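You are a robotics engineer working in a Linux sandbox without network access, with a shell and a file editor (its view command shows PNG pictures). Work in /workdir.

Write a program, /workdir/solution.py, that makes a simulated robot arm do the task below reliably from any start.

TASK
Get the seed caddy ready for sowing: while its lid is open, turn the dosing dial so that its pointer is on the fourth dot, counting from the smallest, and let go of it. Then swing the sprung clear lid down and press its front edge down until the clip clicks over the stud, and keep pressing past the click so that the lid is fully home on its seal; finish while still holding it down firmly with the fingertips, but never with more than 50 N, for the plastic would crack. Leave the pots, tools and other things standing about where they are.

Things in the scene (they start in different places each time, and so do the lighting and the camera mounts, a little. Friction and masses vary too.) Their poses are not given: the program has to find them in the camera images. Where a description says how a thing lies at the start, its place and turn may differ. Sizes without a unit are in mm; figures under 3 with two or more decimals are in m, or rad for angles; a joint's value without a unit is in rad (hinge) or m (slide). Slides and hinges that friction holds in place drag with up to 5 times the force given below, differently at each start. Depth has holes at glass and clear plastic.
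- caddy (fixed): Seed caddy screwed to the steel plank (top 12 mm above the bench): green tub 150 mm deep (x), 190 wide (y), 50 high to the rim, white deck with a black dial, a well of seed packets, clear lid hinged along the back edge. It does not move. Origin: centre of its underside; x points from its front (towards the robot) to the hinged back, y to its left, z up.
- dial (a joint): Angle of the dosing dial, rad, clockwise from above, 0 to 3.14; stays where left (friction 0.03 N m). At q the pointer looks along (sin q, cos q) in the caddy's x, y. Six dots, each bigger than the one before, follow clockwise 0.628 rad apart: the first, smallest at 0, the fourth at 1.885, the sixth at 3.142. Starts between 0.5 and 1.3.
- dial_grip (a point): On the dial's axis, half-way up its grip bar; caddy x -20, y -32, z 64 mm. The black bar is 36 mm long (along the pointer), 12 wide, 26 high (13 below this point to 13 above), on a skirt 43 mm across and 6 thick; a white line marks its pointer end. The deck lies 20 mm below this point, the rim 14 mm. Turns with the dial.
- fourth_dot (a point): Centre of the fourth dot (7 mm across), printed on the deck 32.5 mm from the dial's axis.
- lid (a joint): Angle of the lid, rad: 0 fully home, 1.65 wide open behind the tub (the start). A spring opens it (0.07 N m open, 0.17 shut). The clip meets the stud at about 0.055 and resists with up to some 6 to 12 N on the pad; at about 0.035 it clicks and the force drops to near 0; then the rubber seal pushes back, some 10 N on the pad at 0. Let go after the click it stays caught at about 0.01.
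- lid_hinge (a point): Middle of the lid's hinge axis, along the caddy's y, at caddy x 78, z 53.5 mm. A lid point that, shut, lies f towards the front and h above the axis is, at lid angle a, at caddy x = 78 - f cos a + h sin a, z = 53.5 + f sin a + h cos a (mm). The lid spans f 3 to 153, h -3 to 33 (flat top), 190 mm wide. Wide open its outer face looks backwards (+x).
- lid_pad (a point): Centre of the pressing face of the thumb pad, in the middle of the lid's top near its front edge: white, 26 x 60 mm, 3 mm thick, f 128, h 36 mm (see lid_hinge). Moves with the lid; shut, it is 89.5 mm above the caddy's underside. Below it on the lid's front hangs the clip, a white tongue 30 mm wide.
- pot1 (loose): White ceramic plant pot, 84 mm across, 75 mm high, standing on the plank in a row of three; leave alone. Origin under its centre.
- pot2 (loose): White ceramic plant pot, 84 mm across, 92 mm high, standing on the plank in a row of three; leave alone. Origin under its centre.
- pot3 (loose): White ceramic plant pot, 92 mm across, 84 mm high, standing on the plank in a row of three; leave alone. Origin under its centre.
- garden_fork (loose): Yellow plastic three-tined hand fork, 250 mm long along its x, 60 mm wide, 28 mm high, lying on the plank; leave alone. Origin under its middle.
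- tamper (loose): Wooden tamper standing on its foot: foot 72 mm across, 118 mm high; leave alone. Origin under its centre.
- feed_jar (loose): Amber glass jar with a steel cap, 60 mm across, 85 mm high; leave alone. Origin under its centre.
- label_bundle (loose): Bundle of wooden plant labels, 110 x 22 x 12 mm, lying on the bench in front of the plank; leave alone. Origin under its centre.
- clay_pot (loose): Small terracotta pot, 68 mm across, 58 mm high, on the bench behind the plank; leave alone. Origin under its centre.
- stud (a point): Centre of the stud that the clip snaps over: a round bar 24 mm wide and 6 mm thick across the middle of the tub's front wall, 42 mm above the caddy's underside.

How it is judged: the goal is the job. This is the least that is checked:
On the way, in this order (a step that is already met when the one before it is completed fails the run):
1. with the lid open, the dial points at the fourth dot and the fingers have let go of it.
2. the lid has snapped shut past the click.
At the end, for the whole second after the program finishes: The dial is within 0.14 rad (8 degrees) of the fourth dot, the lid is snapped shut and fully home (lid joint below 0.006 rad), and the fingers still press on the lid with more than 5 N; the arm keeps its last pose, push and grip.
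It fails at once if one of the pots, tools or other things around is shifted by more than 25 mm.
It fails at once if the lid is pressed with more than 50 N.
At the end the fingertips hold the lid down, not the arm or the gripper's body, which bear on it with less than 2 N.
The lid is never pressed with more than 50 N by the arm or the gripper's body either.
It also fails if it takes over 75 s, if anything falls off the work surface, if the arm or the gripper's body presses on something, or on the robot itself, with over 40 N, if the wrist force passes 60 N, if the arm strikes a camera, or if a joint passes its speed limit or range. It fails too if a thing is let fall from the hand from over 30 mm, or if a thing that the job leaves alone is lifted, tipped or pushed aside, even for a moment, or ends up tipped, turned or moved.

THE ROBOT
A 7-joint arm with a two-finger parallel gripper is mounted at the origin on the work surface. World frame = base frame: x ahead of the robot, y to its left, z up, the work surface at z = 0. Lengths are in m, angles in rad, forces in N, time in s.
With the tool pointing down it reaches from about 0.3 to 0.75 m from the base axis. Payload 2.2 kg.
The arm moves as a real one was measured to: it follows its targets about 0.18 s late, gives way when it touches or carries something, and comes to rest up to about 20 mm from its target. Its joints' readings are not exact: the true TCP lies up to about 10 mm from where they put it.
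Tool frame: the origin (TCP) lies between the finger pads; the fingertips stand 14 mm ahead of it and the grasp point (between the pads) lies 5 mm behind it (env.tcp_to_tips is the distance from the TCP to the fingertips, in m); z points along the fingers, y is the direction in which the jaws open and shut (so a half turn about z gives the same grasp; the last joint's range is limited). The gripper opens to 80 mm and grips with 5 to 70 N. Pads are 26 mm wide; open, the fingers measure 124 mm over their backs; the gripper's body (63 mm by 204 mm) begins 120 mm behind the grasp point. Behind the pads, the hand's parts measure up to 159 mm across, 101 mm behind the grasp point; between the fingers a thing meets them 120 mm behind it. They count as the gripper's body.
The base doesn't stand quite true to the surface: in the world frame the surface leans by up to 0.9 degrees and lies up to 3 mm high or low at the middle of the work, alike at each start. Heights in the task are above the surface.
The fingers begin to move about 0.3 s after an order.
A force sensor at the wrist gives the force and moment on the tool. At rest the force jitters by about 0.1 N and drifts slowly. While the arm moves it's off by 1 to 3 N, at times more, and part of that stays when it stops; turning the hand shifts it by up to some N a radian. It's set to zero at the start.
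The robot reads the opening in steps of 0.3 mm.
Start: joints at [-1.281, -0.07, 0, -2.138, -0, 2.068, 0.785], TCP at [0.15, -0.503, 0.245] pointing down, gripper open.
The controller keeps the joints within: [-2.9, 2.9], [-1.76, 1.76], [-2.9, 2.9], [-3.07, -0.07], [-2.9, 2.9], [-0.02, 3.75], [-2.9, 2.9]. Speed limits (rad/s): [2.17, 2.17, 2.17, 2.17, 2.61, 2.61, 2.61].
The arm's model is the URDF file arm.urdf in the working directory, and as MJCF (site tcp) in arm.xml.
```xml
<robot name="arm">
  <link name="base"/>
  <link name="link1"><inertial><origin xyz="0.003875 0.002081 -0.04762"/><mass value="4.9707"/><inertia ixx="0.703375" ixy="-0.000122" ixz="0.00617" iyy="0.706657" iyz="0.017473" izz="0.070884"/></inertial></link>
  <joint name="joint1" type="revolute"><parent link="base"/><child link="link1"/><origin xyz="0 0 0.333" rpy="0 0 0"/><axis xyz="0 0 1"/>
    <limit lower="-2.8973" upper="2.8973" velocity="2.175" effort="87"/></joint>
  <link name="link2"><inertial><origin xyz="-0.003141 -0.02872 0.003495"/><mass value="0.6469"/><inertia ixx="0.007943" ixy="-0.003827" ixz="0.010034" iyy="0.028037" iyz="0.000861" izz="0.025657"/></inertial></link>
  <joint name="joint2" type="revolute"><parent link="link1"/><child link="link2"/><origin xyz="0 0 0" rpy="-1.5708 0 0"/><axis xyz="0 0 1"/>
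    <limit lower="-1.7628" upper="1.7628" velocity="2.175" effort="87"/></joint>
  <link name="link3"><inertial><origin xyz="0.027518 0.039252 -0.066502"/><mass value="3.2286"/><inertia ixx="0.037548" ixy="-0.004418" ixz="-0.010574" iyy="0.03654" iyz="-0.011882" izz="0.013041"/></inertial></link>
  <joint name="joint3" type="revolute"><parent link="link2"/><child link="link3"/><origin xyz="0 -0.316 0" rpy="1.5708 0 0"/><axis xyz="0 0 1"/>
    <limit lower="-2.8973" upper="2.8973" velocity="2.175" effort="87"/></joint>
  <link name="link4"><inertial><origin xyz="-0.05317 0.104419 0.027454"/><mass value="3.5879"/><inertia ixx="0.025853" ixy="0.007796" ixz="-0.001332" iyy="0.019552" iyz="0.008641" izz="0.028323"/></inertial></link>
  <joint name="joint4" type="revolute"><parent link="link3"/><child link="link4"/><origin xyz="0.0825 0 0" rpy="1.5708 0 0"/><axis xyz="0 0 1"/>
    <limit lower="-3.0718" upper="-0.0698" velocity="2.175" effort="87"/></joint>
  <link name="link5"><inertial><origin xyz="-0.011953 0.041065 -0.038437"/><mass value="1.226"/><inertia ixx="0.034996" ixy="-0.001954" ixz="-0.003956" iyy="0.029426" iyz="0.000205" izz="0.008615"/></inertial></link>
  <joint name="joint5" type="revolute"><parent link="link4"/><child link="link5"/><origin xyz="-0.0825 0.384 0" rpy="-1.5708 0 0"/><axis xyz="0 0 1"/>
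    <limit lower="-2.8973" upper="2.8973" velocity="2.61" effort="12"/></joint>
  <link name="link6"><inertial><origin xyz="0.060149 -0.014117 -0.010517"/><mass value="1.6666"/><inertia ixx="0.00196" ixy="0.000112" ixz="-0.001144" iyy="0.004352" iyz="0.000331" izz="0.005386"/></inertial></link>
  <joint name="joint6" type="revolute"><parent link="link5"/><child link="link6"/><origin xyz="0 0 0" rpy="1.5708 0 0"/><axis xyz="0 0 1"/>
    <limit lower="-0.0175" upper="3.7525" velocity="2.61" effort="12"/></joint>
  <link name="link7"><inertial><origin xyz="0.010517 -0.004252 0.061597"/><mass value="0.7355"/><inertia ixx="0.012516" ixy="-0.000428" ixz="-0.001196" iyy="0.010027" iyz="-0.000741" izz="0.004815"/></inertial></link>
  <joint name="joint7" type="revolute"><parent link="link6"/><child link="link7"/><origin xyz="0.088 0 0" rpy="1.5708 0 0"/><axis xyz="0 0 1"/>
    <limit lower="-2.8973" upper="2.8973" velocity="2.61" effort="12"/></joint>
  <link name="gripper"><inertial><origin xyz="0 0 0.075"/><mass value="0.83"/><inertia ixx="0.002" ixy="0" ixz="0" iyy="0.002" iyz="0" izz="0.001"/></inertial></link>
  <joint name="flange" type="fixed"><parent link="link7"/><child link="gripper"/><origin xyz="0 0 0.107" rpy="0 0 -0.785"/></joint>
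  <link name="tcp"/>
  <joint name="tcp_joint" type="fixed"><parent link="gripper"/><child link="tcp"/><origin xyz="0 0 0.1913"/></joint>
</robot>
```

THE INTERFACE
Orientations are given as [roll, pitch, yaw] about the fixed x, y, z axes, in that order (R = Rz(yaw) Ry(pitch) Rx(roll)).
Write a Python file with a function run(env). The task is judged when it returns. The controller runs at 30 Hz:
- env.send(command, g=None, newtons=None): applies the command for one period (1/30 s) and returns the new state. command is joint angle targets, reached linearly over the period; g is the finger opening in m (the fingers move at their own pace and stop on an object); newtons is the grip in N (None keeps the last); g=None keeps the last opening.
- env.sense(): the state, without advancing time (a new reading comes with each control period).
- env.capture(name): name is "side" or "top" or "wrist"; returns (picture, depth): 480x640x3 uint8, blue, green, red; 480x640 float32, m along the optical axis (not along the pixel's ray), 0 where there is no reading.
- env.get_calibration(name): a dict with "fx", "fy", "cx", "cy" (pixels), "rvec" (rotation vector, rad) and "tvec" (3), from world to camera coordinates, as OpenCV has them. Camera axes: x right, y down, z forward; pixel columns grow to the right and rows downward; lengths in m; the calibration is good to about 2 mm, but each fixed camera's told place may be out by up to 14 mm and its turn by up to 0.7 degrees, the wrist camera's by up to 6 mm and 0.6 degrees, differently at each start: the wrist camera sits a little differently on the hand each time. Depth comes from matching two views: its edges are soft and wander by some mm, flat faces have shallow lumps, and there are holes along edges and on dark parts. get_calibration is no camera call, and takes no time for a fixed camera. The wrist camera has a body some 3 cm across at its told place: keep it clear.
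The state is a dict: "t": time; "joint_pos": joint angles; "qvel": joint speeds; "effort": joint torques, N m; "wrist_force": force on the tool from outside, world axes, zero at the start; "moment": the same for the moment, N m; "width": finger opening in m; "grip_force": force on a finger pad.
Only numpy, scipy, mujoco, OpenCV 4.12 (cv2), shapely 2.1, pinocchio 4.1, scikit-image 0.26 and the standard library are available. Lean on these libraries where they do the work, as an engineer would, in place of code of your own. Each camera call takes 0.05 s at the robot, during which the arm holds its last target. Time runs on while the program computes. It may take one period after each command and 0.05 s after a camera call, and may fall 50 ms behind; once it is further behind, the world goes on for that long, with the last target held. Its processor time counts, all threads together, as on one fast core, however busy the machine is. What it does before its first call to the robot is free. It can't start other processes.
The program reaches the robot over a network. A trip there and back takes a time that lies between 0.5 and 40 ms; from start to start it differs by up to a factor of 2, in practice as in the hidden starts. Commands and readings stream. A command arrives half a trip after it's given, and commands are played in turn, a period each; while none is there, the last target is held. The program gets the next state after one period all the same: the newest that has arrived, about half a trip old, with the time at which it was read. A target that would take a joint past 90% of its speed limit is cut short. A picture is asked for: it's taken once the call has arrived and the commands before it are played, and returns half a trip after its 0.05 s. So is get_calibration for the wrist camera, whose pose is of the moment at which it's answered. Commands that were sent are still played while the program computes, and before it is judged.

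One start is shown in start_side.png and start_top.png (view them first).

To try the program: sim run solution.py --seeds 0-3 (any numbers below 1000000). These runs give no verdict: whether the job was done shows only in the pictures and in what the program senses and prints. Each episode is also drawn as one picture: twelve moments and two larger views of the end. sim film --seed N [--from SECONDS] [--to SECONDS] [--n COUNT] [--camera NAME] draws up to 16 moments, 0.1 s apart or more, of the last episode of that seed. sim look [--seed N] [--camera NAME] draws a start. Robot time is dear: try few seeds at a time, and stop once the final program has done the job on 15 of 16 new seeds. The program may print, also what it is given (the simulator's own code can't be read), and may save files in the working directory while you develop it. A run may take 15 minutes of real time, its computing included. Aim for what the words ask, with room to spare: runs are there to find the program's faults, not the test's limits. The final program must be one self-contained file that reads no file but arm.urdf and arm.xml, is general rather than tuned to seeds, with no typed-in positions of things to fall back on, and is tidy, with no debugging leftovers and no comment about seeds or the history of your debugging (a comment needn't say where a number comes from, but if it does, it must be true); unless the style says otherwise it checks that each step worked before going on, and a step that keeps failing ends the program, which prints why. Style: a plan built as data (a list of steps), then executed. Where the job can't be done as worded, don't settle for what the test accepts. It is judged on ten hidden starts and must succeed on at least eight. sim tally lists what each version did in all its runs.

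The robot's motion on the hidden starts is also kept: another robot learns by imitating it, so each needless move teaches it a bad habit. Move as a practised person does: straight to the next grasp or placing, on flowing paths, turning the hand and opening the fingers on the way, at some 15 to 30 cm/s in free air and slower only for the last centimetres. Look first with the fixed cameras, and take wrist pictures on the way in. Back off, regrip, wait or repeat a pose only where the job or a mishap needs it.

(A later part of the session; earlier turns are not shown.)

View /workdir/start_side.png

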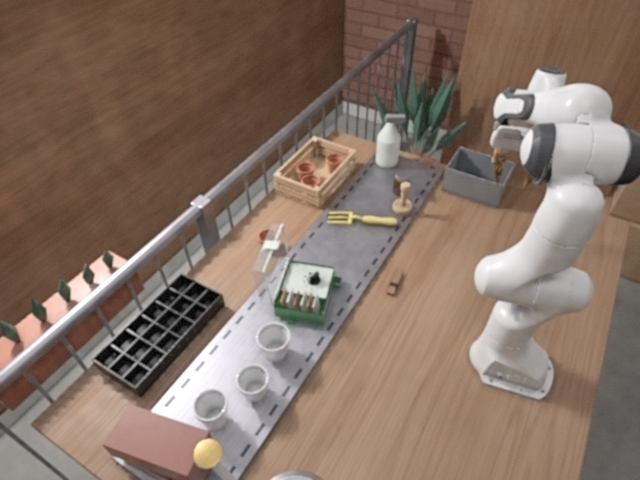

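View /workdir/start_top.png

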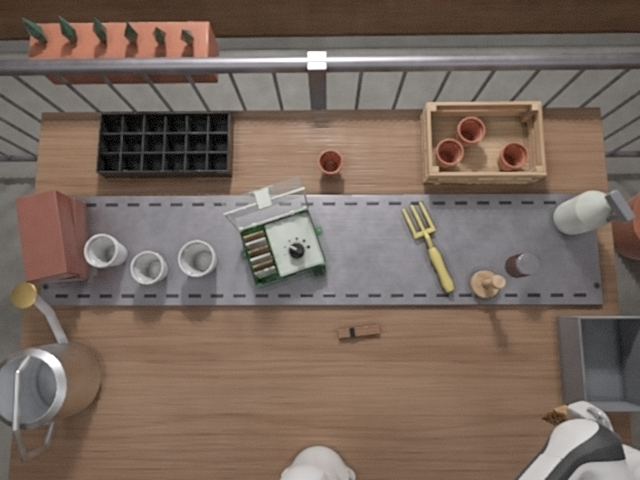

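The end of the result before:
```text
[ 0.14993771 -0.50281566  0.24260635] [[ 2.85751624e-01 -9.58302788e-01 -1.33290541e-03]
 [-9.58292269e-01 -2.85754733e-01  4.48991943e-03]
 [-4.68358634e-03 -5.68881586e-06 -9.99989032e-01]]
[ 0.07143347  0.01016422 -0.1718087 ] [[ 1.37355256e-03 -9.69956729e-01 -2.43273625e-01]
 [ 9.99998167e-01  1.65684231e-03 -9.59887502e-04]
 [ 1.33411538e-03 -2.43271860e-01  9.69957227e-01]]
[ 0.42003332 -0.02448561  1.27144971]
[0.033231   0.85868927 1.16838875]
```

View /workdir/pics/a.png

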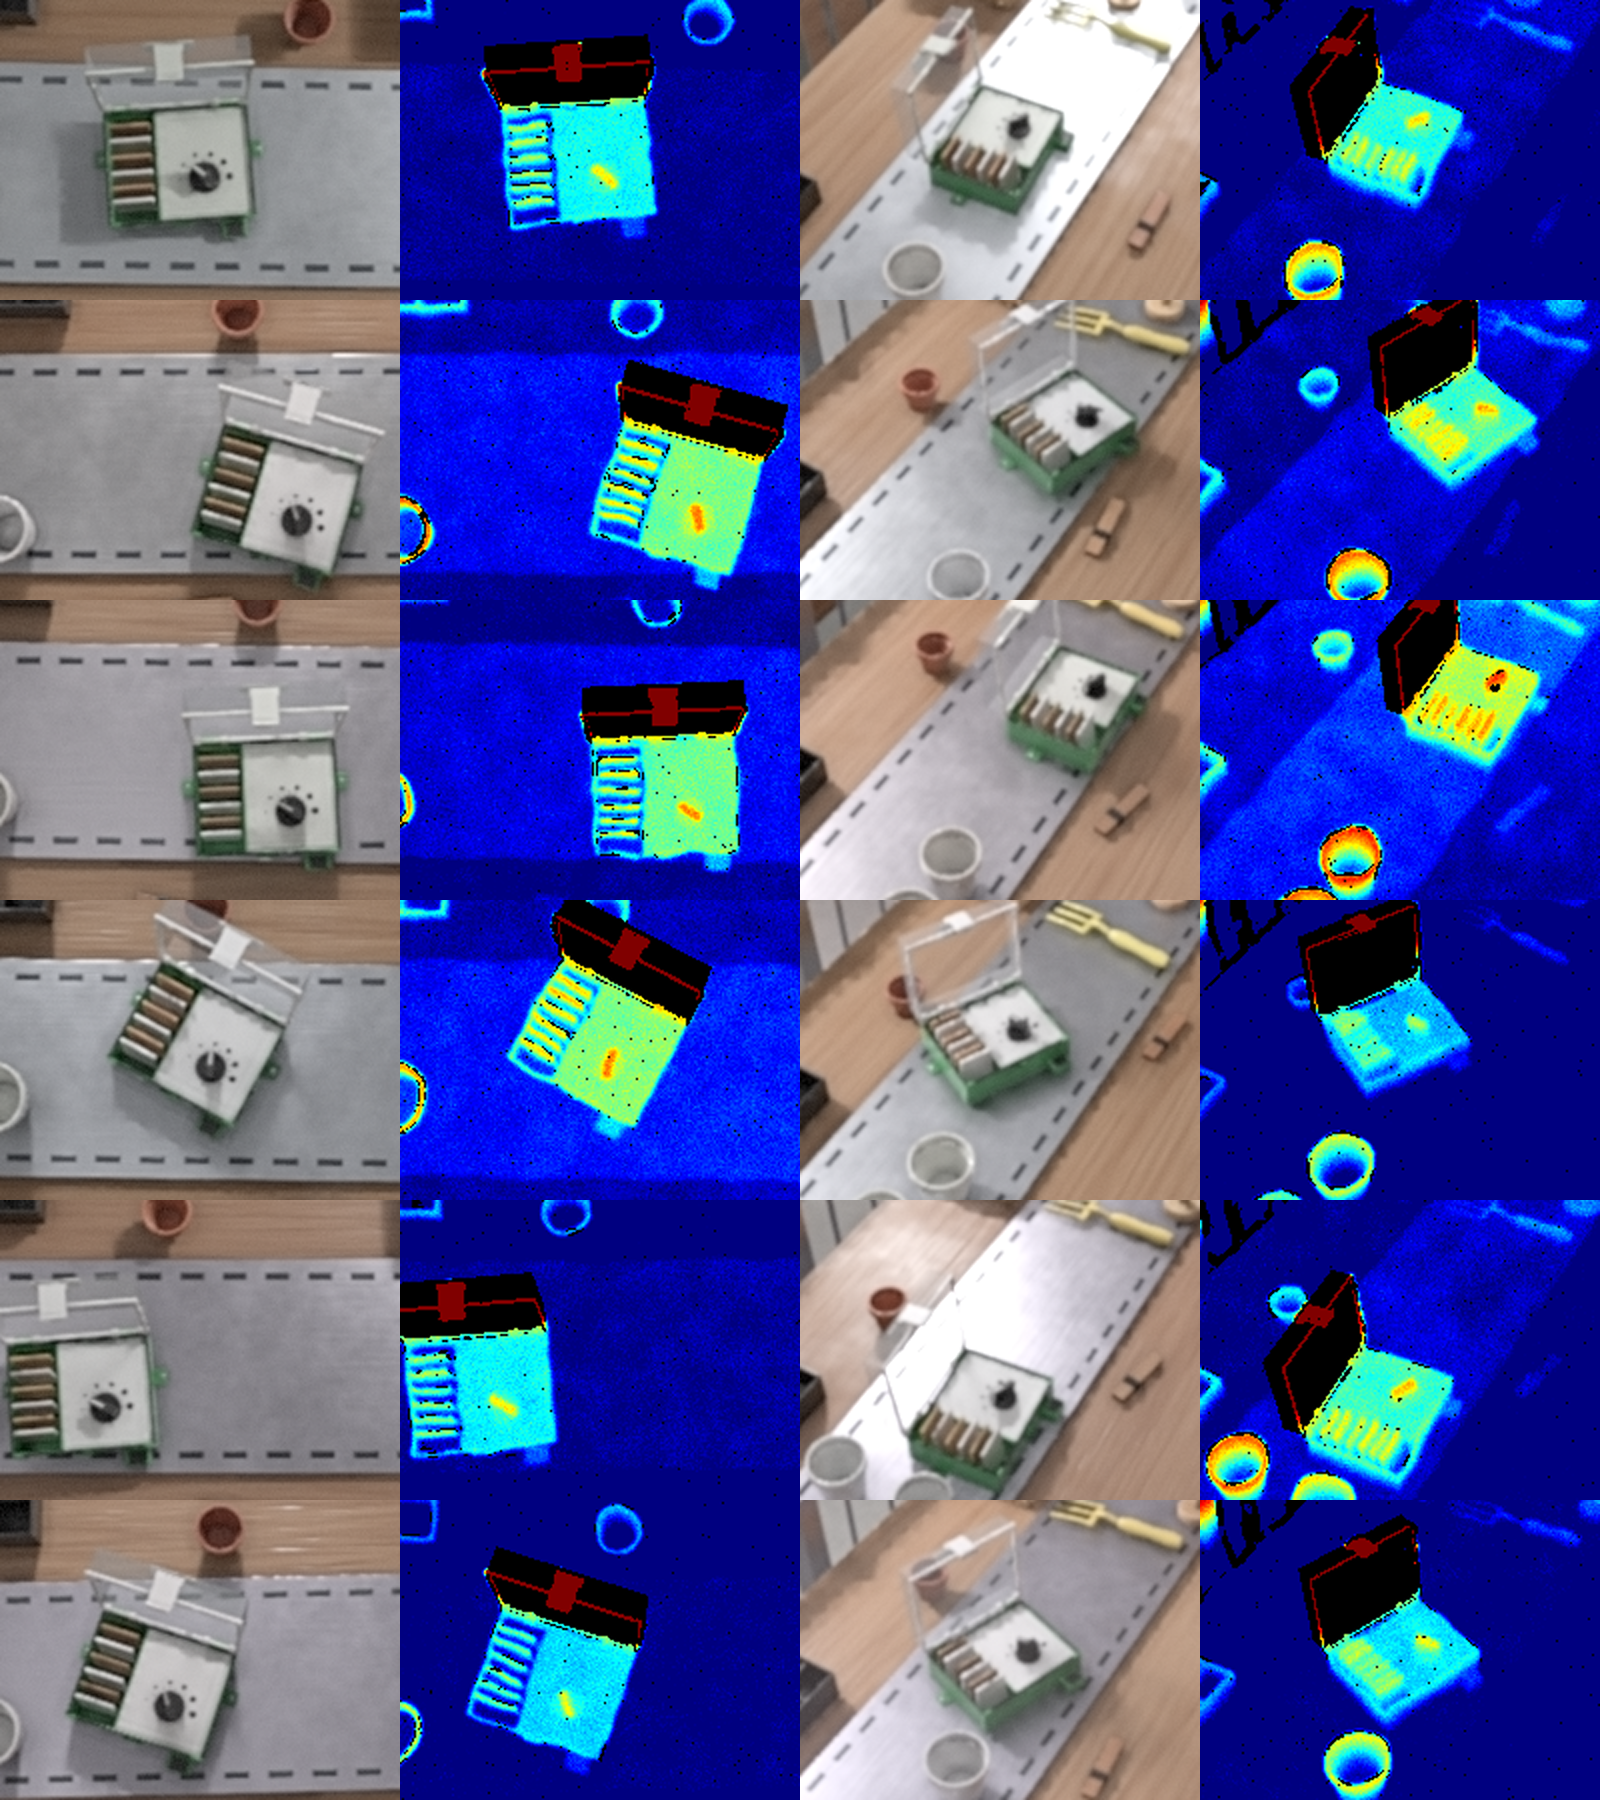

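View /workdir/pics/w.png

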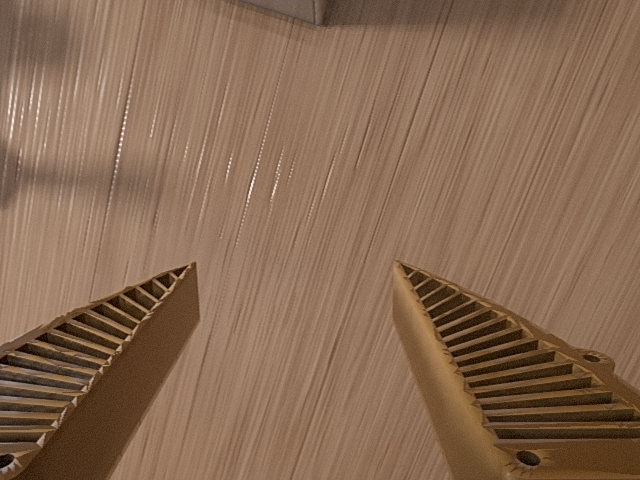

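```bash
cd /workdir; cat > dev/top.py <<'E'
import pickle,glob,cv2,numpy as np,time
from scipy import ndimage
def cloud(dp,c):
    R=cv2.Rodrigues(c['rvec'])[0]
    V,U=np.mgrid[:480,:640]
    return (np.stack([(U-c['cx'])/c['fx']*dp,(V-c['cy'])/c['fy']*dp,dp],-1)-c['tvec'])@R
def find(im,dp,c):
    P=cloud(dp,c); hsv=cv2.cvtColor(im,cv2.COLOR_BGR2HSV)
    r=np.hypot(P[...,0],P[...,1])
    ok=(dp>0)&(P[...,2]>-0.03)&(P[...,2]<0.3)&(r>0.25)&(r<0.85)
    green=ok&(hsv[...,0]>45)&(hsv[...,0]<85)&(hsv[...,1]>70)&(P[...,2]<0.1)
    lab,n=ndimage.label(cv2.dilate(green.astype('u1'),np.ones((15,15))))
    k=np.bincount(lab[green]).argmax(); G=P[green&(lab==k)]
    mid=np.array(cv2.minAreaRect(G[:,:2].astype('f4'))[0])
    d=np.linalg.norm(P[...,:2]-mid,axis=-1)
    deck=np.median(P[ok&(d<0.06)][:,2])
    rim=P[ok&(d<0.19)&(abs(P[...,2]-deck-0.162)<0.02)][:,:2]
    clip=np.median(rim,0); far=rim[np.linalg.norm(rim-clip,axis=1)>0.04]
    l=cv2.fitLine((far*1000).astype('f4'),cv2.DIST_HUBER,0,.01,.01).ravel()
    ax=np.array([l[1],-l[0]]); ax*=np.sign(ax@(clip-mid)); ay=np.array([-ax[1],ax[0]])
    g=mid-0.02*ax-0.032*ay
    bar=P[ok&(np.linalg.norm(P[...,:2]-g,axis=-1)<0.04)&(P[...,2]>deck+0.018)][:,:2]
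    b=bar.mean(0); v=np.linalg.svd(bar-b)[2][0]
    q=np.arctan2(v@ax,v@ay)%np.pi
    print(len(G),mid.round(3),'deck',round(deck,4),len(far),'yaw',np.arctan2(ax[1],ax[0]).round(3),'dial',((b-mid)@np.c_[ax,ay]).round(4),'rim',((l[2:]/1000-b)@np.c_[ax,ay]).round(4),len(bar),q.round(2))
    return b,np.arctan2(ax[1],ax[0]),q
if __name__=='__main__':
    W=[]
    for f in sorted(glob.glob('data/g*.pkl')):
        d=pickle.load(open(f,'rb')); (im,dp),c=d['top']; t=time.time();find(im,dp,c);print(time.time()-t)
        (im,dp),c=d['wrist']; z=cv2.applyColorMap(np.clip((dp-.08)/0.14*255,0,255).astype('u1'),cv2.COLORMAP_JET); z[dp==0]=0
        W.append(np.hstack([im,z])[220:])
    cv2.imwrite('pics/w.png',np.vstack(W))
E
python3 dev/top.py
```

View /workdir/pics/w.png

```text
92 [0.643 0.119] deck 0.0453 93 yaw 0.088 dial [ 0.0011 -0.0373] rim [ 0.0165 -0.0216] 95 2.52
0.07010054588317871
Traceback (most recent call last):
  File "/workdir/dev/top.py", line 30, in <module>
    d=pickle.load(open(f,'rb')); (im,dp),c=d['top']; t=time.time();find(im,dp,c);print(time.time()-t)
                                                                   ~~~~^^^^^^^^^
  File "/workdir/dev/top.py", line 19, in find
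    l=cv2.fitLine((far*1000).astype('f4'),cv2.DIST_HUBER,0,.01,.01).ravel()
      ~~~~~~~~~~~^^^^^^^^^^^^^^^^^^^^^^^^^^^^^^^^^^^^^^^^^^^^^^^^^^
cv2.error: OpenCV(4.12.0) /io/opencv/modules/imgproc/src/linefit.cpp:50: error: (-215:Assertion failed) count > 0 in function 'fitLine2D_wods'
```

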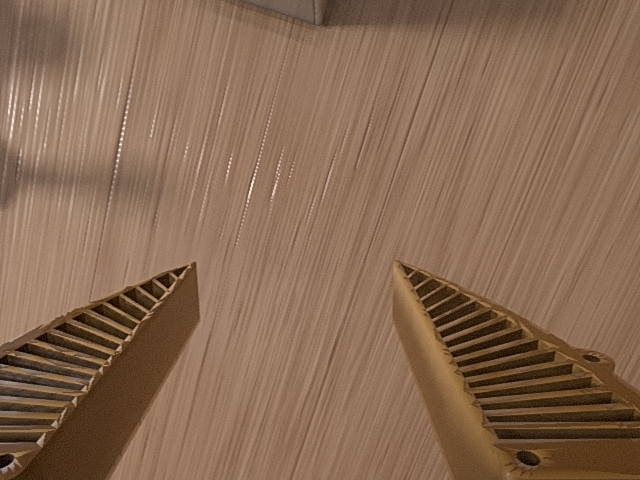

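```bash
cd /workdir; cat > dev/top.py <<'E'
import pickle,glob,cv2,numpy as np,time
from scipy import ndimage
def cloud(dp,c):
    R=cv2.Rodrigues(c['rvec'])[0]
    V,U=np.mgrid[:480,:640]
    return (np.stack([(U-c['cx'])/c['fx']*dp,(V-c['cy'])/c['fy']*dp,dp],-1)-c['tvec'])@R
def find(im,dp,c):
    P=cloud(dp,c); 
    r=np.hypot(P[...,0],P[...,1])
    ok=(dp>0)&(P[...,2]>-0.03)&(P[...,2]<0.3)&(r>0.25)&(r<0.9)
    I=im.astype(int)
    green=ok&(I[...,1]-np.maximum(I[...,0],I[...,2])>8)&(I[...,1]>1.15*np.maximum(I[...,0],I[...,2]))&(P[...,2]<0.1)
    lab,n=ndimage.label(cv2.dilate(green.astype('u1'),np.ones((25,25))))
    k=np.bincount(lab[green]); G=P[green&(lab==k.argmax())]
    mid=np.array(cv2.minAreaRect(G[:,:2].astype('f4'))[0])
    P=P[ok]
    d=np.linalg.norm(P[...,:2]-mid,axis=-1)
    hi=P[(d<0.2)&(P[:,2]>0.17)]; top=np.median(hi[:,2])
    rim=hi[abs(hi[:,2]-top)<0.012][:,:2]
    clip=np.median(rim,0); far=rim[np.linalg.norm(rim-clip,axis=1)>0.045]
    l=cv2.fitLine((far*1000).astype('f4'),cv2.DIST_HUBER,0,.01,.01).ravel()
    ax=np.array([l[1],-l[0]]); ax*=np.sign(ax@(clip-mid)); ay=np.array([-ax[1],ax[0]])
    o=ax*(l[2:]@ax/1000-0.088)+ay*(clip@ay)
    g=o-0.02*ax-0.032*ay
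    near=P[np.linalg.norm(P[...,:2]-g,axis=-1)<0.04]; deck=np.median(near[:,2])
    bar=near[near[:,2]>deck+0.018][:,:2]
    b=bar.mean(0); v=np.linalg.svd(bar-b)[2][0]
    q=np.arctan2(v@ax,v@ay)%np.pi
    print(np.sort(k)[-3:],mid.round(3),o.round(3),'deck',round(deck,4),round(top-deck,4),len(far),'yaw',np.arctan2(ax[1],ax[0]).round(3),'dial',((b-o)@np.c_[ax,ay]).round(4),len(bar),q.round(2))
    return b,np.arctan2(ax[1],ax[0]),q
if __name__=='__main__':
    W=[]
    for f in sorted(glob.glob('data/g*.pkl')):
        d=pickle.load(open(f,'rb')); (im,dp),c=d['top']; t=time.time();find(im,dp,c)
        (im,dp),c=d['wrist']; z=cv2.applyColorMap(np.clip((dp-.08)/0.14*255,0,255).astype('u1'),cv2.COLORMAP_JET); z[dp==0]=0
        W.append(np.hstack([im,z])[220:])
    cv2.imwrite('pics/w.png',np.vstack(W))
E
python3 dev/top.py
```

View /workdir/pics/w.png

```text
[  0  46 515] [0.57  0.059] [0.578 0.053] deck 0.0476 0.1682 78 yaw 0.089 dial [-0.0228 -0.0327] 62 0.79
[  0  20 290] [ 0.531 -0.037] [ 0.535 -0.044] deck 0.0608 0.1667 83 yaw -0.291 dial [-0.019  -0.0337] 67 1.08
[  0  18 506] [ 0.507 -0.067] [ 0.517 -0.069] deck 0.0593 0.1668 71 yaw 0.056 dial [-0.0233 -0.0316] 49 0.64
[  0 333] [0.608 0.03 ] [0.613 0.031] deck 0.0623 0.1672 80 yaw -0.486 dial [-0.0202 -0.0307] 58 1.35
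[  0  58 423] [0.528 0.181] [0.537 0.178] deck 0.0461 0.1671 80 yaw 0.076 dial [-0.0204 -0.0337] 62 0.65
[  0  67 220] [0.59  0.146] [0.568 0.086] deck 0.0427 0.1673 78 yaw -0.352 dial [-0.0205 -0.0315] 55 0.9
```

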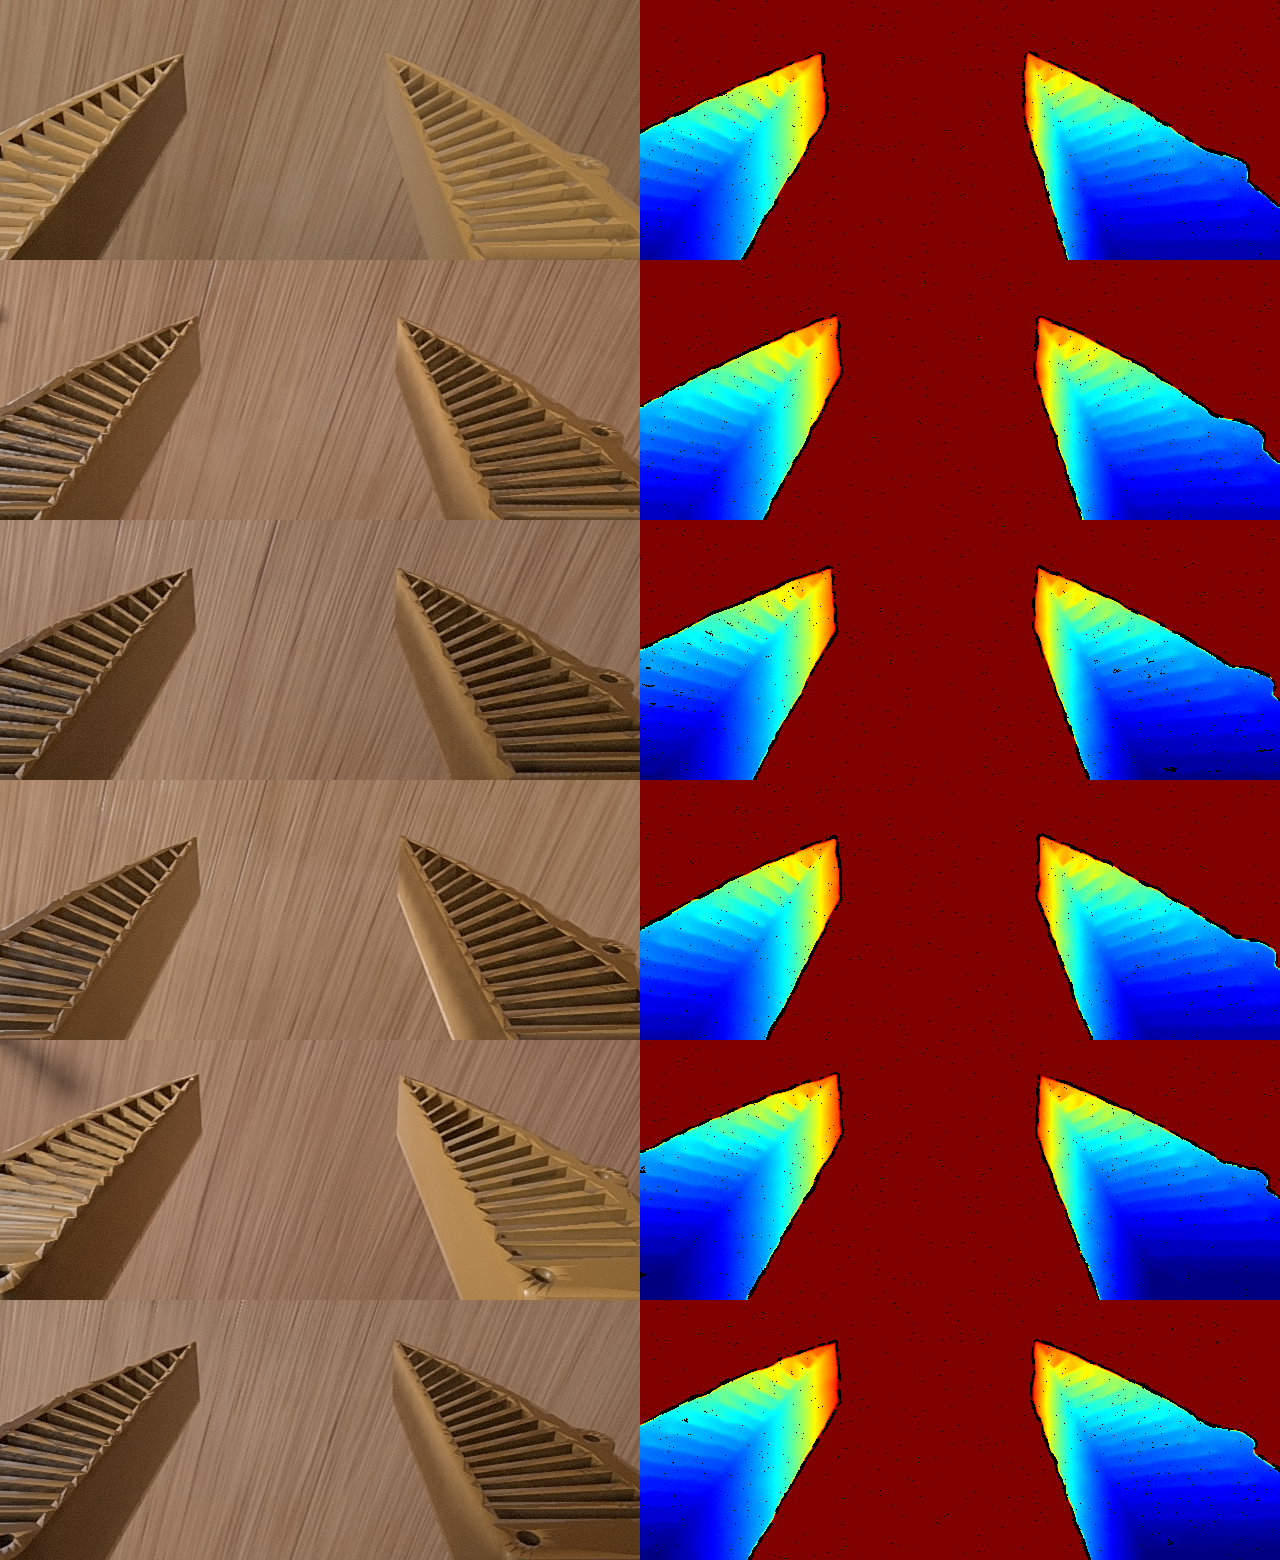

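```bash
cd /workdir; cat > dev/f.py <<'E'
from top import *
import mujoco
m=mujoco.MjModel.from_xml_path('arm.xml');D=mujoco.MjData(m)
rows=[]
for f in sorted(glob.glob('data/g*.pkl')):
    d=pickle.load(open(f,'rb')); D.qpos[:]=d['s']['joint_pos'];mujoco.mj_forward(m,D)
    (im,dp),c=d['wrist']; P=(cloud(dp,c)[dp>0]-D.site_xpos[0])@D.site_xmat[0].reshape(3,3)*1000
    P=P[P[:,2]<40]
    img=np.full((400,1100,3),255,'u1')
    for (a,o) in ((1,350),(0,900)):
        u=(P[:,a]*4+o).astype(int);v=(P[:,2]*4+300).astype(int);k=(v>=0)&(v<400)&(u>=0)&(u<1100);img[v[k],u[k]]=0
        cv2.line(img,(o,0),(o,400),(0,0,255))
    cv2.line(img,(0,356),(1100,356),(0,0,255))
    rows.append(img[100:])
    out=[]
    for s in(-1,1):
        F=P[(P[:,1]*s>0)&(P[:,2]>-30)]
        tip=np.percentile(F[:,2],99.5); F=F[(F[:,2]>tip-25)]
        out+=[tip,*np.percentile(F[:,0],[1,99]),s*np.percentile(s*F[:,1],25)]
    print(np.round(out,1))
    (im,dp),c=d['top']; lab,n=ndimage.label(cv2.morphologyEx((dp==0).astype('u1'),cv2.MORPH_OPEN,np.ones((3,3))));print('   holes',np.sort(np.bincount(lab.ravel())[1:])[-6:])
cv2.imwrite('pics/w.png',np.vstack(rows[:4]))
E
python3 dev/f.py
```

View /workdir/pics/w.png

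```text
[ 31.9 -59.8  10.  -44.6  33.9 -75.    9.8  38. ]
   holes [ 351  354  406  432  436 1160]
[ 31.2 -41.9   8.6 -38.7  34.7 -45.1   7.8  42.9]
   holes [ 437  451  469  818  945 1261]
[ 33.  -52.8  11.9 -41.2  33.8 -80.7  12.3  42.1]
   holes [383 429 432 437 720 731]
[ 29.4 -39.2   8.8 -38.2  32.6 -71.7   9.2  43. ]
   holes [ 419  440  450  456  666 1021]
[ 32.  -29.3  17.3 -38.   34.7 -37.8  16.4  43.1]
   holes [ 413  414  461  767  919 1189]
[ 32.4 -36.   12.9 -39.6  30.8 -48.6  13.7  40.8]
   holes [ 446  482  564  689  796 1217]
```

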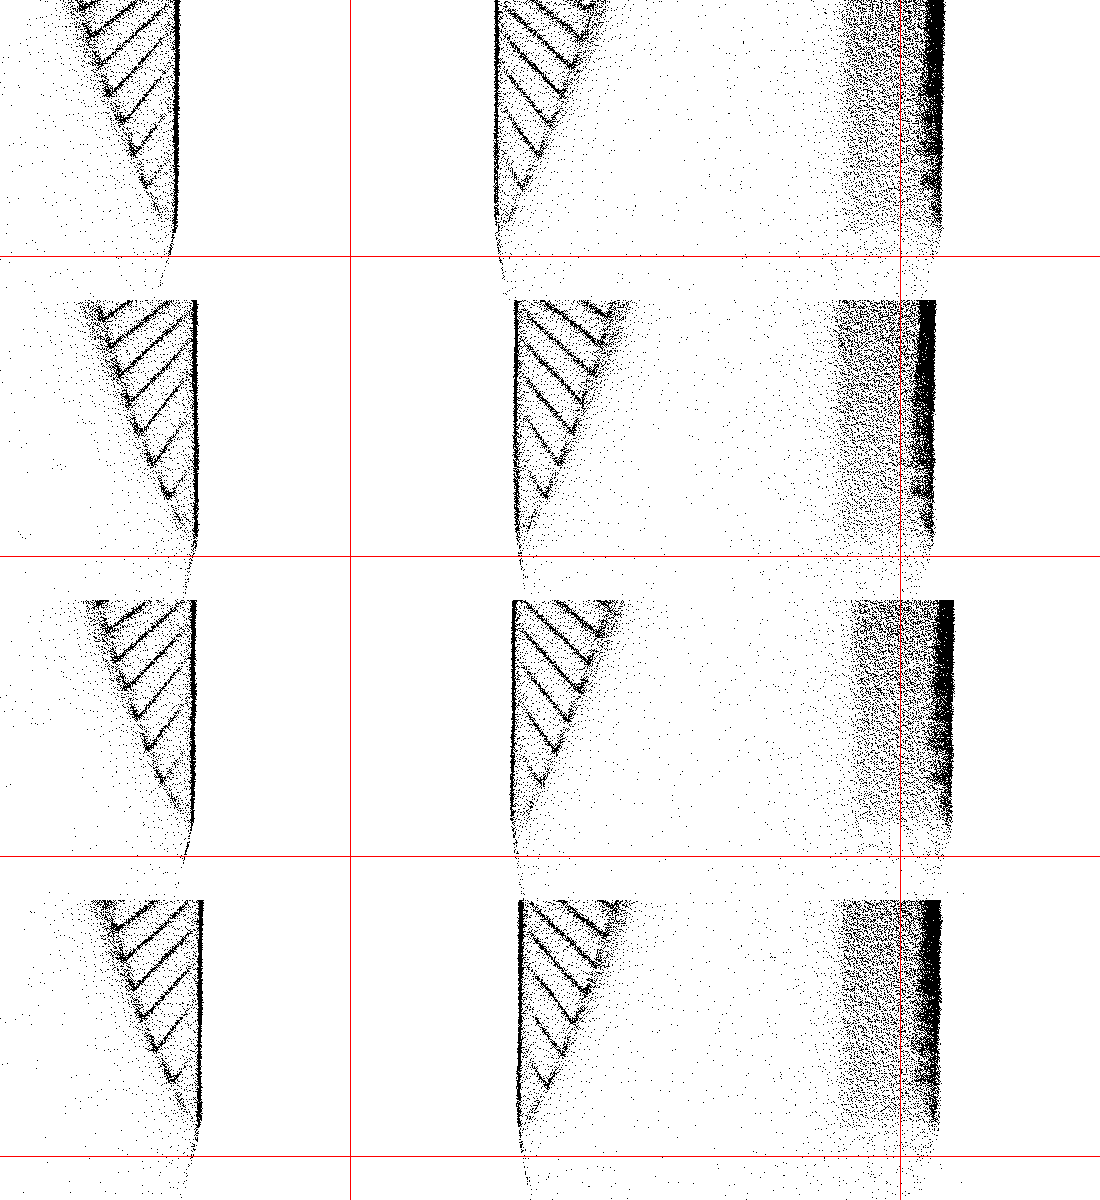

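```bash
cd /workdir; cat > dev/base.py <<'E'
import cv2
import mujoco
import numpy as np
from scipy import ndimage
from scipy.spatial.transform import Rotation
DT=1/30
def cloud(dp,c):
    R=cv2.Rodrigues(c['rvec'])[0]
    V,U=np.mgrid[:480,:640]
    return (np.stack([(U-c['cx'])/c['fx']*dp,(V-c['cy'])/c['fy']*dp,dp],-1)-c['tvec'])@R
m=mujoco.MjModel.from_xml_path('arm.xml');D=mujoco.MjData(m)
def fk(q):
    D.qpos[:]=q;mujoco.mj_kinematics(m,D);return D.site_xpos[0].copy(),D.site_xmat[0].reshape(3,3).copy()
def rot(h,t): return Rotation.from_euler('xyz',[np.pi,-t,h]).as_matrix()
def ik(x,q):
    q=q.copy();R=rot(*x[3:]);J=np.zeros((6,7))
    for i in range(3):
        p,r=fk(q);mujoco.mj_comPos(m,D);mujoco.mj_jacSite(m,D,J[:3],J[3:],0)
        e=np.r_[x[:3]-p,Rotation.from_matrix(R@r.T).as_rotvec()]
        J[:,2]=0
        q+=J.T@np.linalg.solve(J@J.T+1e-5*np.eye(6),e)
    return q
E
cat dev/base.py > dev/e1.py; sed -n '/^def find/,/return b,/p' dev/top.py >> dev/e1.py; cat >> dev/e1.py <<'E'
import pickle
def run(env):
    caps=[]
    def cap(n): caps.append((n,env.capture(n),env.get_calibration(n),env.sense())); return caps[-1]
    _,(im,dp),c,s=cap('top'); cap('wrist')
    b,yaw,a=find(im,dp,c)
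    q=s['joint_pos'];p,R=fk(q);x0=np.r_[p,np.arctan2(R[1,0],R[0,0]),0]
    h=yaw+np.pi/2-a; g=np.r_[b,0.085]; x1=np.r_[g-0.07*rot(h,.3)[:,2],h,.3]
    log=[]
    def go(x0,x1,n,w):
        nonlocal q
        for i in range(n+w):
            u=min(1,i/n);u=u*u*(3-2*u); q=ik(x0+u*(x1-x0),q); log.append((q,env.send(q,0.045)))
    go(x0,x1,100,25); cap('wrist')
    x2=x1.copy();x2[:3]=g-0.045*rot(h,.3)[:,2]
    go(x1,x2,20,20); cap('wrist')
    x3=x2.copy();x3[3]=yaw+np.pi/2-1.885;x3[:3]=g-0.045*rot(x3[3],.3)[:,2]
    go(x2,x3,40,20); cap('wrist')
    pickle.dump((log,caps),open('data/e%d.pkl'%int(abs(c['tvec'][0])*1e6),'wb'))
E
sim run dev/e1.py --seeds 0-1; ls pics data
cat > dev/tr.py <<'E'
from base import *
import pickle,glob
np.set_printoptions(suppress=True,linewidth=200,precision=1)
rows=[]
for f in sorted(glob.glob('data/e*.pkl')):
    log,caps=pickle.load(open(f,'rb'))
    for i in range(6,len(log),6):
        q=log[i-6][0];s=log[i][1]
        print(i,s['t'],(s['joint_pos']-q)*1000,(fk(s['joint_pos'])[0]-fk(q)[0])*1000,s['wrist_force'])
    rows.append(np.hstack([c[1][0] for c in caps[2:]]))
cv2.imwrite('pics/w.png',np.vstack(rows))
E
python3 dev/tr.py
```

View /workdir/pics/w.png

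```text
seed 0: ran (9.47 s, 0.05 s of it while the program computed)
  peaks (forces smoothed over 0.04 s; joint_speed as a share of its limit): {'wrist_N': 0.62, 'joint_speed': 0.33}
  printed:
    [  0 333] [0.608 0.03 ] [0.613 0.031] deck 0.0623 0.1672 80 yaw -0.486 dial [-0.0202 -0.0307] 58 1.35
seed 1: ran (9.36 s, 0.05 s of it while the program computed)
  peaks (forces smoothed over 0.04 s; joint_speed as a share of its limit): {'wrist_N': 0.58, 'joint_speed': 0.84}
  printed:
    [  0  46 515] [0.57  0.059] [0.578 0.053] deck 0.0476 0.1682 78 yaw 0.089 dial [-0.0228 -0.0327] 62 0.79
seed 0 drawn, picture: /workdir/pics/film_8_0.png
seed 1 drawn, picture: /workdir/pics/film_8_1.png
2 run
data:
e28263.pkl
e35133.pkl
g0_35133.pkl
g1_5263.pkl
g2_42882.pkl
g3_28263.pkl
g4_28098.pkl
g5_12484.pkl

pics:
a.png
film_8_0.png
film_8_1.png
w.png
6 0.4833 [-0.   4.1  0.   5.   0.  -6.4 -0. ] [-0.1  0.2 -0.4] [ 0.1 -0.4 -0.3]
12 0.6833 [ -6.3  17.4   0.1  17.3   0.  -14.8  -0.3] [-2.8 -2.  -2.4] [-1.6 -0.   0.3]
18 0.8833 [ -9.3  43.9   0.3  41.5   0.  -26.2  -2.2] [-2.7 -6.5 -5.7] [-1.3 -1.1 -0.5]
24 1.0833 [ -9.6  57.4   0.9  53.9   0.2 -29.7  -7.8] [-0.9 -9.3 -6.4] [-0.8  0.8  0.3]
30 1.2833 [-11.5  60.1   1.4  57.2   1.1 -31.7 -18.1] [ -0.3 -10.1  -5.4] [-2.  -0.1  0.2]
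36 1.4833 [-13.2  59.1   2.1  55.4   3.4 -31.5 -20.7] [ 0.5 -9.5 -4.6] [-0.5  0.4  0.6]
42 1.6833 [-14.5  55.9   3.1  50.6   8.8 -29.9 -22.1] [ 1.4 -7.9 -4.4] [-1.5 -0.2 -0.6]
48 1.8833 [-16.   49.1   3.8  43.4  16.3 -28.1 -25. ] [ 1.6 -5.8 -4.1] [-0.6 -0.4 -0.7]
54 2.0833 [-16.8  38.4   4.1  34.   17.4 -26.3 -25.3] [ 0.2 -4.4 -3.6] [-1.8 -0.2 -0.4]
60 2.2833 [-16.7  21.1   4.2  21.7  17.5 -26.1 -25.3] [-2.2 -3.2 -2.3] [-0.5  1.2  0. ]
66 2.4833 [-15.8  -6.6   4.2   5.3  17.6 -28.8 -25.5] [-5.9 -2.2  1.4] [-2.4 -0.6 -0.5]
72 2.6833 [-14.9 -25.9   4.2 -18.7  17.9 -18.9 -26. ] [-11.1  -1.5   0.2] [-2.5 -0.1 -1.8]
78 2.8833 [-14.  -34.8   4.2 -31.3  18.1 -15.1 -26.5] [-14.4  -2.1  -0.6] [-2.2 -1.6 -0.5]
84 3.0833 [-13.  -34.4   4.2 -31.8  18.6 -15.3 -27.6] [-14.5  -3.1  -0.3] [-1.6  1.   0.1]
90 3.2833 [-11.7 -29.2   4.2 -29.4  19.  -15.  -28.4] [-13.8  -3.6  -1.1] [-2.  -1.  -1.1]
96 3.4833 [-10.4 -22.3   4.2 -25.1  19.1 -14.8 -29.3] [-12.6  -3.6  -2.4] [-2.5  0.3 -1.2]
102 3.6833 [ -9.2 -14.3   4.2 -18.9  19.1 -15.  -30.6] [-10.8  -3.3  -3.7] [-2.5 -0.6 -0.7]
108 3.8833 [ -8.2  -5.8   4.2 -11.5  18.3 -15.1 -31.2] [-8.7 -2.8 -4.8] [-2.6 -1.3 -1. ]
114 4.0833 [ -8.2  -5.    4.2 -10.3  17.9 -15.1 -31.2] [-8.2 -2.8 -4.6] [-3.1 -1.  -0.8]
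120 4.2833 [ -8.2  -5.    4.2 -10.2  17.8 -15.1 -31.2] [-8.2 -2.8 -4.6] [-2.9 -0.8 -1. ]
126 4.6167 [ -8.2  -5.    4.2 -10.2  17.8 -15.1 -31.2] [-8.2 -2.8 -4.6] [-3.1 -1.1 -1. ]
132 4.8167 [ -8.1  -5.4   4.2 -10.3  17.6 -15.4 -31.4] [-8.2 -2.8 -4.5] [-3.  -0.9 -0.9]
138 5.0167 [ -5.5 -15.1   4.2 -12.7  18.9 -20.6 -32.5] [-8.9 -1.7 -1. ] [-2.7 -1.3 -0.6]
144 5.2167 [ -1.3 -19.1   4.  -16.9  20.2 -20.4 -31.1] [-10.3   0.4  -0.6] [-2.2 -1.6 -0.5]
150 5.4167 [  1.4 -11.9   2.5 -15.5  21.  -17.8 -30.8] [-10.3   1.1  -3.4] [-2.9 -0.6 -1.7]
156 5.6167 [  1.5  -4.5   2.  -10.7  20.7 -16.2 -30.6] [-8.9  1.1 -5.1] [-3.  -0.7 -0.7]
162 5.8167 [  1.5  -4.5   2.   -9.3  20.7 -16.2 -30.6] [-8.2  1.1 -4.5] [-2.5 -0.8 -0.9]
168 6.1583 [  1.5  -4.5   2.   -9.3  20.6 -16.2 -30.6] [-8.2  1.1 -4.4] [-2.7 -0.8 -0.9]
174 6.3583 [  0.7  -5.    2.  -10.3  18.3 -14.  -27.6] [-8.   0.8 -4.2] [-2.7 -1.  -0.9]
180 6.5583 [ -5.   -7.9   2.  -17.4  16.3   2.6 -35.1] [-6.8 -1.2 -3.3] [-3.8 -1.7 -1.2]
186 6.7583 [-11.9  -8.6   2.  -25.9  14.8  26.2 -43.1] [-5.1 -2.6 -3.4] [-2.8 -1.  -0.7]
192 6.9583 [-11.7  -9.5   2.  -28.5  14.9  29.6 -45.6] [-5.5 -1.7 -3.9] [-2.7 -0.8 -0.6]
198 7.1583 [-10.7 -10.8   2.  -28.9  15.1  29.6 -45.8] [-5.5 -0.8 -3.6] [-1.5  0.6  0.3]
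204 7.3583 [-10.7 -10.2   2.  -27.9  15.2  29.9 -44.4] [-5.1 -0.6 -3.7] [-1.4 -0.3 -0.6]
210 7.5583 [-10.7  -7.    2.  -24.6  15.8  29.8 -40.8] [-4.1 -0.4 -4.1] [-1.1  0.1 -1. ]
216 7.7583 [-10.6  -4.    2.  -21.3  15.9  28.1 -33.8] [-3.5 -0.5 -4.6] [-1.3  0.3 -1.1]
222 7.9583 [-10.6  -3.8   2.  -21.2  15.9  27.9 -32.8] [-3.5 -0.5 -4.6] [-1.3 -0.1 -0.9]
6 0.4583 [-0.   4.2  0.   4.8  0.  -6.4 -0. ] [-0.1  0.3 -0.5] [-0.3 -0.1  0. ]
12 0.6583 [ -4.4  17.1   0.4  16.1  -0.  -14.7   6.3] [-1.8 -1.3 -2.8] [-0.1 -0.1 -0.3]
18 0.8583 [ -4.8  41.2   0.8  37.2  -0.6 -24.1  10.8] [-0.7 -4.9 -6.1] [-0.9 -0.3 -1. ]
24 1.0583 [ -3.2  52.4   1.8  47.1  -2.9 -26.6  15.7] [ 1.3 -6.9 -6.8] [-1.1 -0.8  0.7]
30 1.2583 [ -2.2  54.    2.7  49.3  -8.2 -28.1  20.7] [ 1.8 -7.2 -5.8] [ 0.4  1.3 -0.2]
36 1.4583 [ -1.7  53.    3.3  47.4 -15.2 -27.5  26. ] [ 1.6 -6.9 -5.2] [ 1.5  2.3 -1.1]
42 1.6583 [ -1.6  50.5   3.9  43.4 -15.9 -25.8  28.1] [ 1.9 -5.7 -5. ] [-0.  3. -1.]
48 1.8583 [ -2.1  45.2   4.2  37.6 -15.7 -23.8  29.2] [ 1.7 -4.2 -4.7] [0.5 2.5 3.7]
54 2.0583 [ -2.7  36.9   4.3  30.3 -15.4 -21.9  29.6] [ 1.  -2.8 -4.3] [-0.8  2.4  0.4]
60 2.2583 [ -3.7  22.5   4.3  20.4 -15.  -21.6  29.3] [-0.8 -1.3 -2.9] [2.5 3.7 0.1]
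66 2.4583 [ -4.8  -3.2   4.3   5.7 -14.8 -24.2  29.2] [-4.   0.5  0.8] [0.4 2.6 0.5]
72 2.6583 [ -5.7 -22.8   4.3 -18.5 -14.7 -15.   28. ] [-9.7  1.7 -0.6] [0.3 3.3 2.2]
78 2.8583 [ -7.  -31.5   4.3 -28.8 -15.6 -13.4  27.4] [-12.9   1.3  -0.7] [ 0.7  3.8 -0.6]
84 3.0583 [ -8.2 -31.3   4.3 -29.  -16.9 -14.5  26.9] [-13.4   0.2  -0.2] [-0.8  2.3 -0.5]
90 3.2583 [ -8.5 -26.7   4.3 -27.6 -18.3 -12.   26.8] [-12.8  -1.   -0.9] [ 0.3  4.  -0.3]
96 3.4583 [ -8.  -19.9   4.3 -25.8 -19.8  -3.6  26.6] [-10.9  -2.4  -2.3] [-0.7  3.3  1. ]
102 3.6583 [ -7.4 -11.8   4.3 -22.  -21.3   3.9  26.4] [-8.6 -3.5 -3.9] [-0.8  3.5 -0.4]
108 3.8583 [ -7.2  -3.5   4.3 -15.4 -22.    5.6  23. ] [-6.4 -3.8 -5.2] [-0.8  3.5  0.1]
114 4.0583 [ -7.2  -2.8   4.3 -14.3 -21.9   5.7  21.3] [-6.  -3.8 -5. ] [-0.8  3.6  0.5]
120 4.2583 [ -7.2  -2.8   4.3 -14.2 -21.9   5.6  21.1] [-5.9 -3.8 -5. ] [-1.   3.3  0.4]
126 4.5667 [ -7.2  -2.8   4.3 -14.2 -21.9   5.6  21. ] [-5.9 -3.8 -5. ] [-1.1  3.6  0.3]
132 4.7667 [ -7.3  -3.1   4.3 -14.2 -21.4   5.2  20.6] [-5.9 -3.8 -4.9] [-1.   3.8  0.4]
138 4.9667 [-10.6 -11.2   4.3 -13.9 -21.3 -10.4  19.5] [-8.3 -3.5 -2. ] [-1.1  2.3  0.8]
144 5.1667 [-11.6 -14.6   4.3 -14.2 -21.9 -18.6  19.8] [-9.8 -2.9 -1. ] [-1.   3.2  0.8]
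150 5.3667 [-10.8  -9.3   4.3 -13.6 -23.6 -17.2  20.9] [-10.3  -2.6  -3.4] [-0.9  3.2  0.4]
156 5.5667 [-10.4  -4.3   4.3 -10.5 -23.2 -16.2  20.5] [-9.4 -2.6 -4.6] [-0.4  3.4  1.1]
162 5.7667 [-10.4  -4.3   4.3  -9.2 -23.1 -16.2  20.5] [-8.7 -2.6 -4. ] [-1.2  3.3  0.6]
168 6.075 [-10.4  -4.3   4.3  -9.1 -23.1 -16.2  20.5] [-8.7 -2.6 -4. ] [-1.1  3.1  0.8]
174 6.275 [-12.4  -1.9   4.3  -4.3 -18.  -17.3   6.2] [-6.8 -3.2 -3.2] [-1.2  3.3  0.7]
180 6.475 [-16.   13.7   4.3  17.6  -0.4 -23.5 -18.5] [ 0.5 -3.5 -2.4] [ 0.2  2.6 -0.1]
186 6.675 [-12.8  33.7   4.3  31.4   0.3 -20.6 -22.3] [ 4.2 -2.4 -7.1] [-0.9  2.1  0.4]
192 6.875 [ -9.9  41.1   4.3  35.5  -9.1 -21.1 -17.6] [ 4.5 -1.8 -9.7] [0.7 2.7 0.5]
198 7.075 [ -7.5  35.5   4.3  31.5  -6.1 -24.1 -22.4] [ 2.8 -1.7 -9. ] [0.1 3.  1.5]
204 7.275 [ -6.7  30.    4.3  23.    6.1 -11.1 -35. ] [ 2.9 -1.6 -7.7] [ 0.5  1.5 -0. ]
210 7.475 [ -7.8  28.1   4.3  15.2  17.8   5.1 -46.3] [ 3.4 -1.  -7.6] [0.2 2.5 0.8]
216 7.675 [ -7.9  28.    4.3  15.   17.3   5.6 -34.7] [ 3.4 -1.  -7.6] [0.4 1.9 0.4]
222 7.875 [ -7.9  28.    4.3  15.   17.3   5.6 -33.2] [ 3.4 -1.  -7.6] [0.6 2.1 0.5]
```

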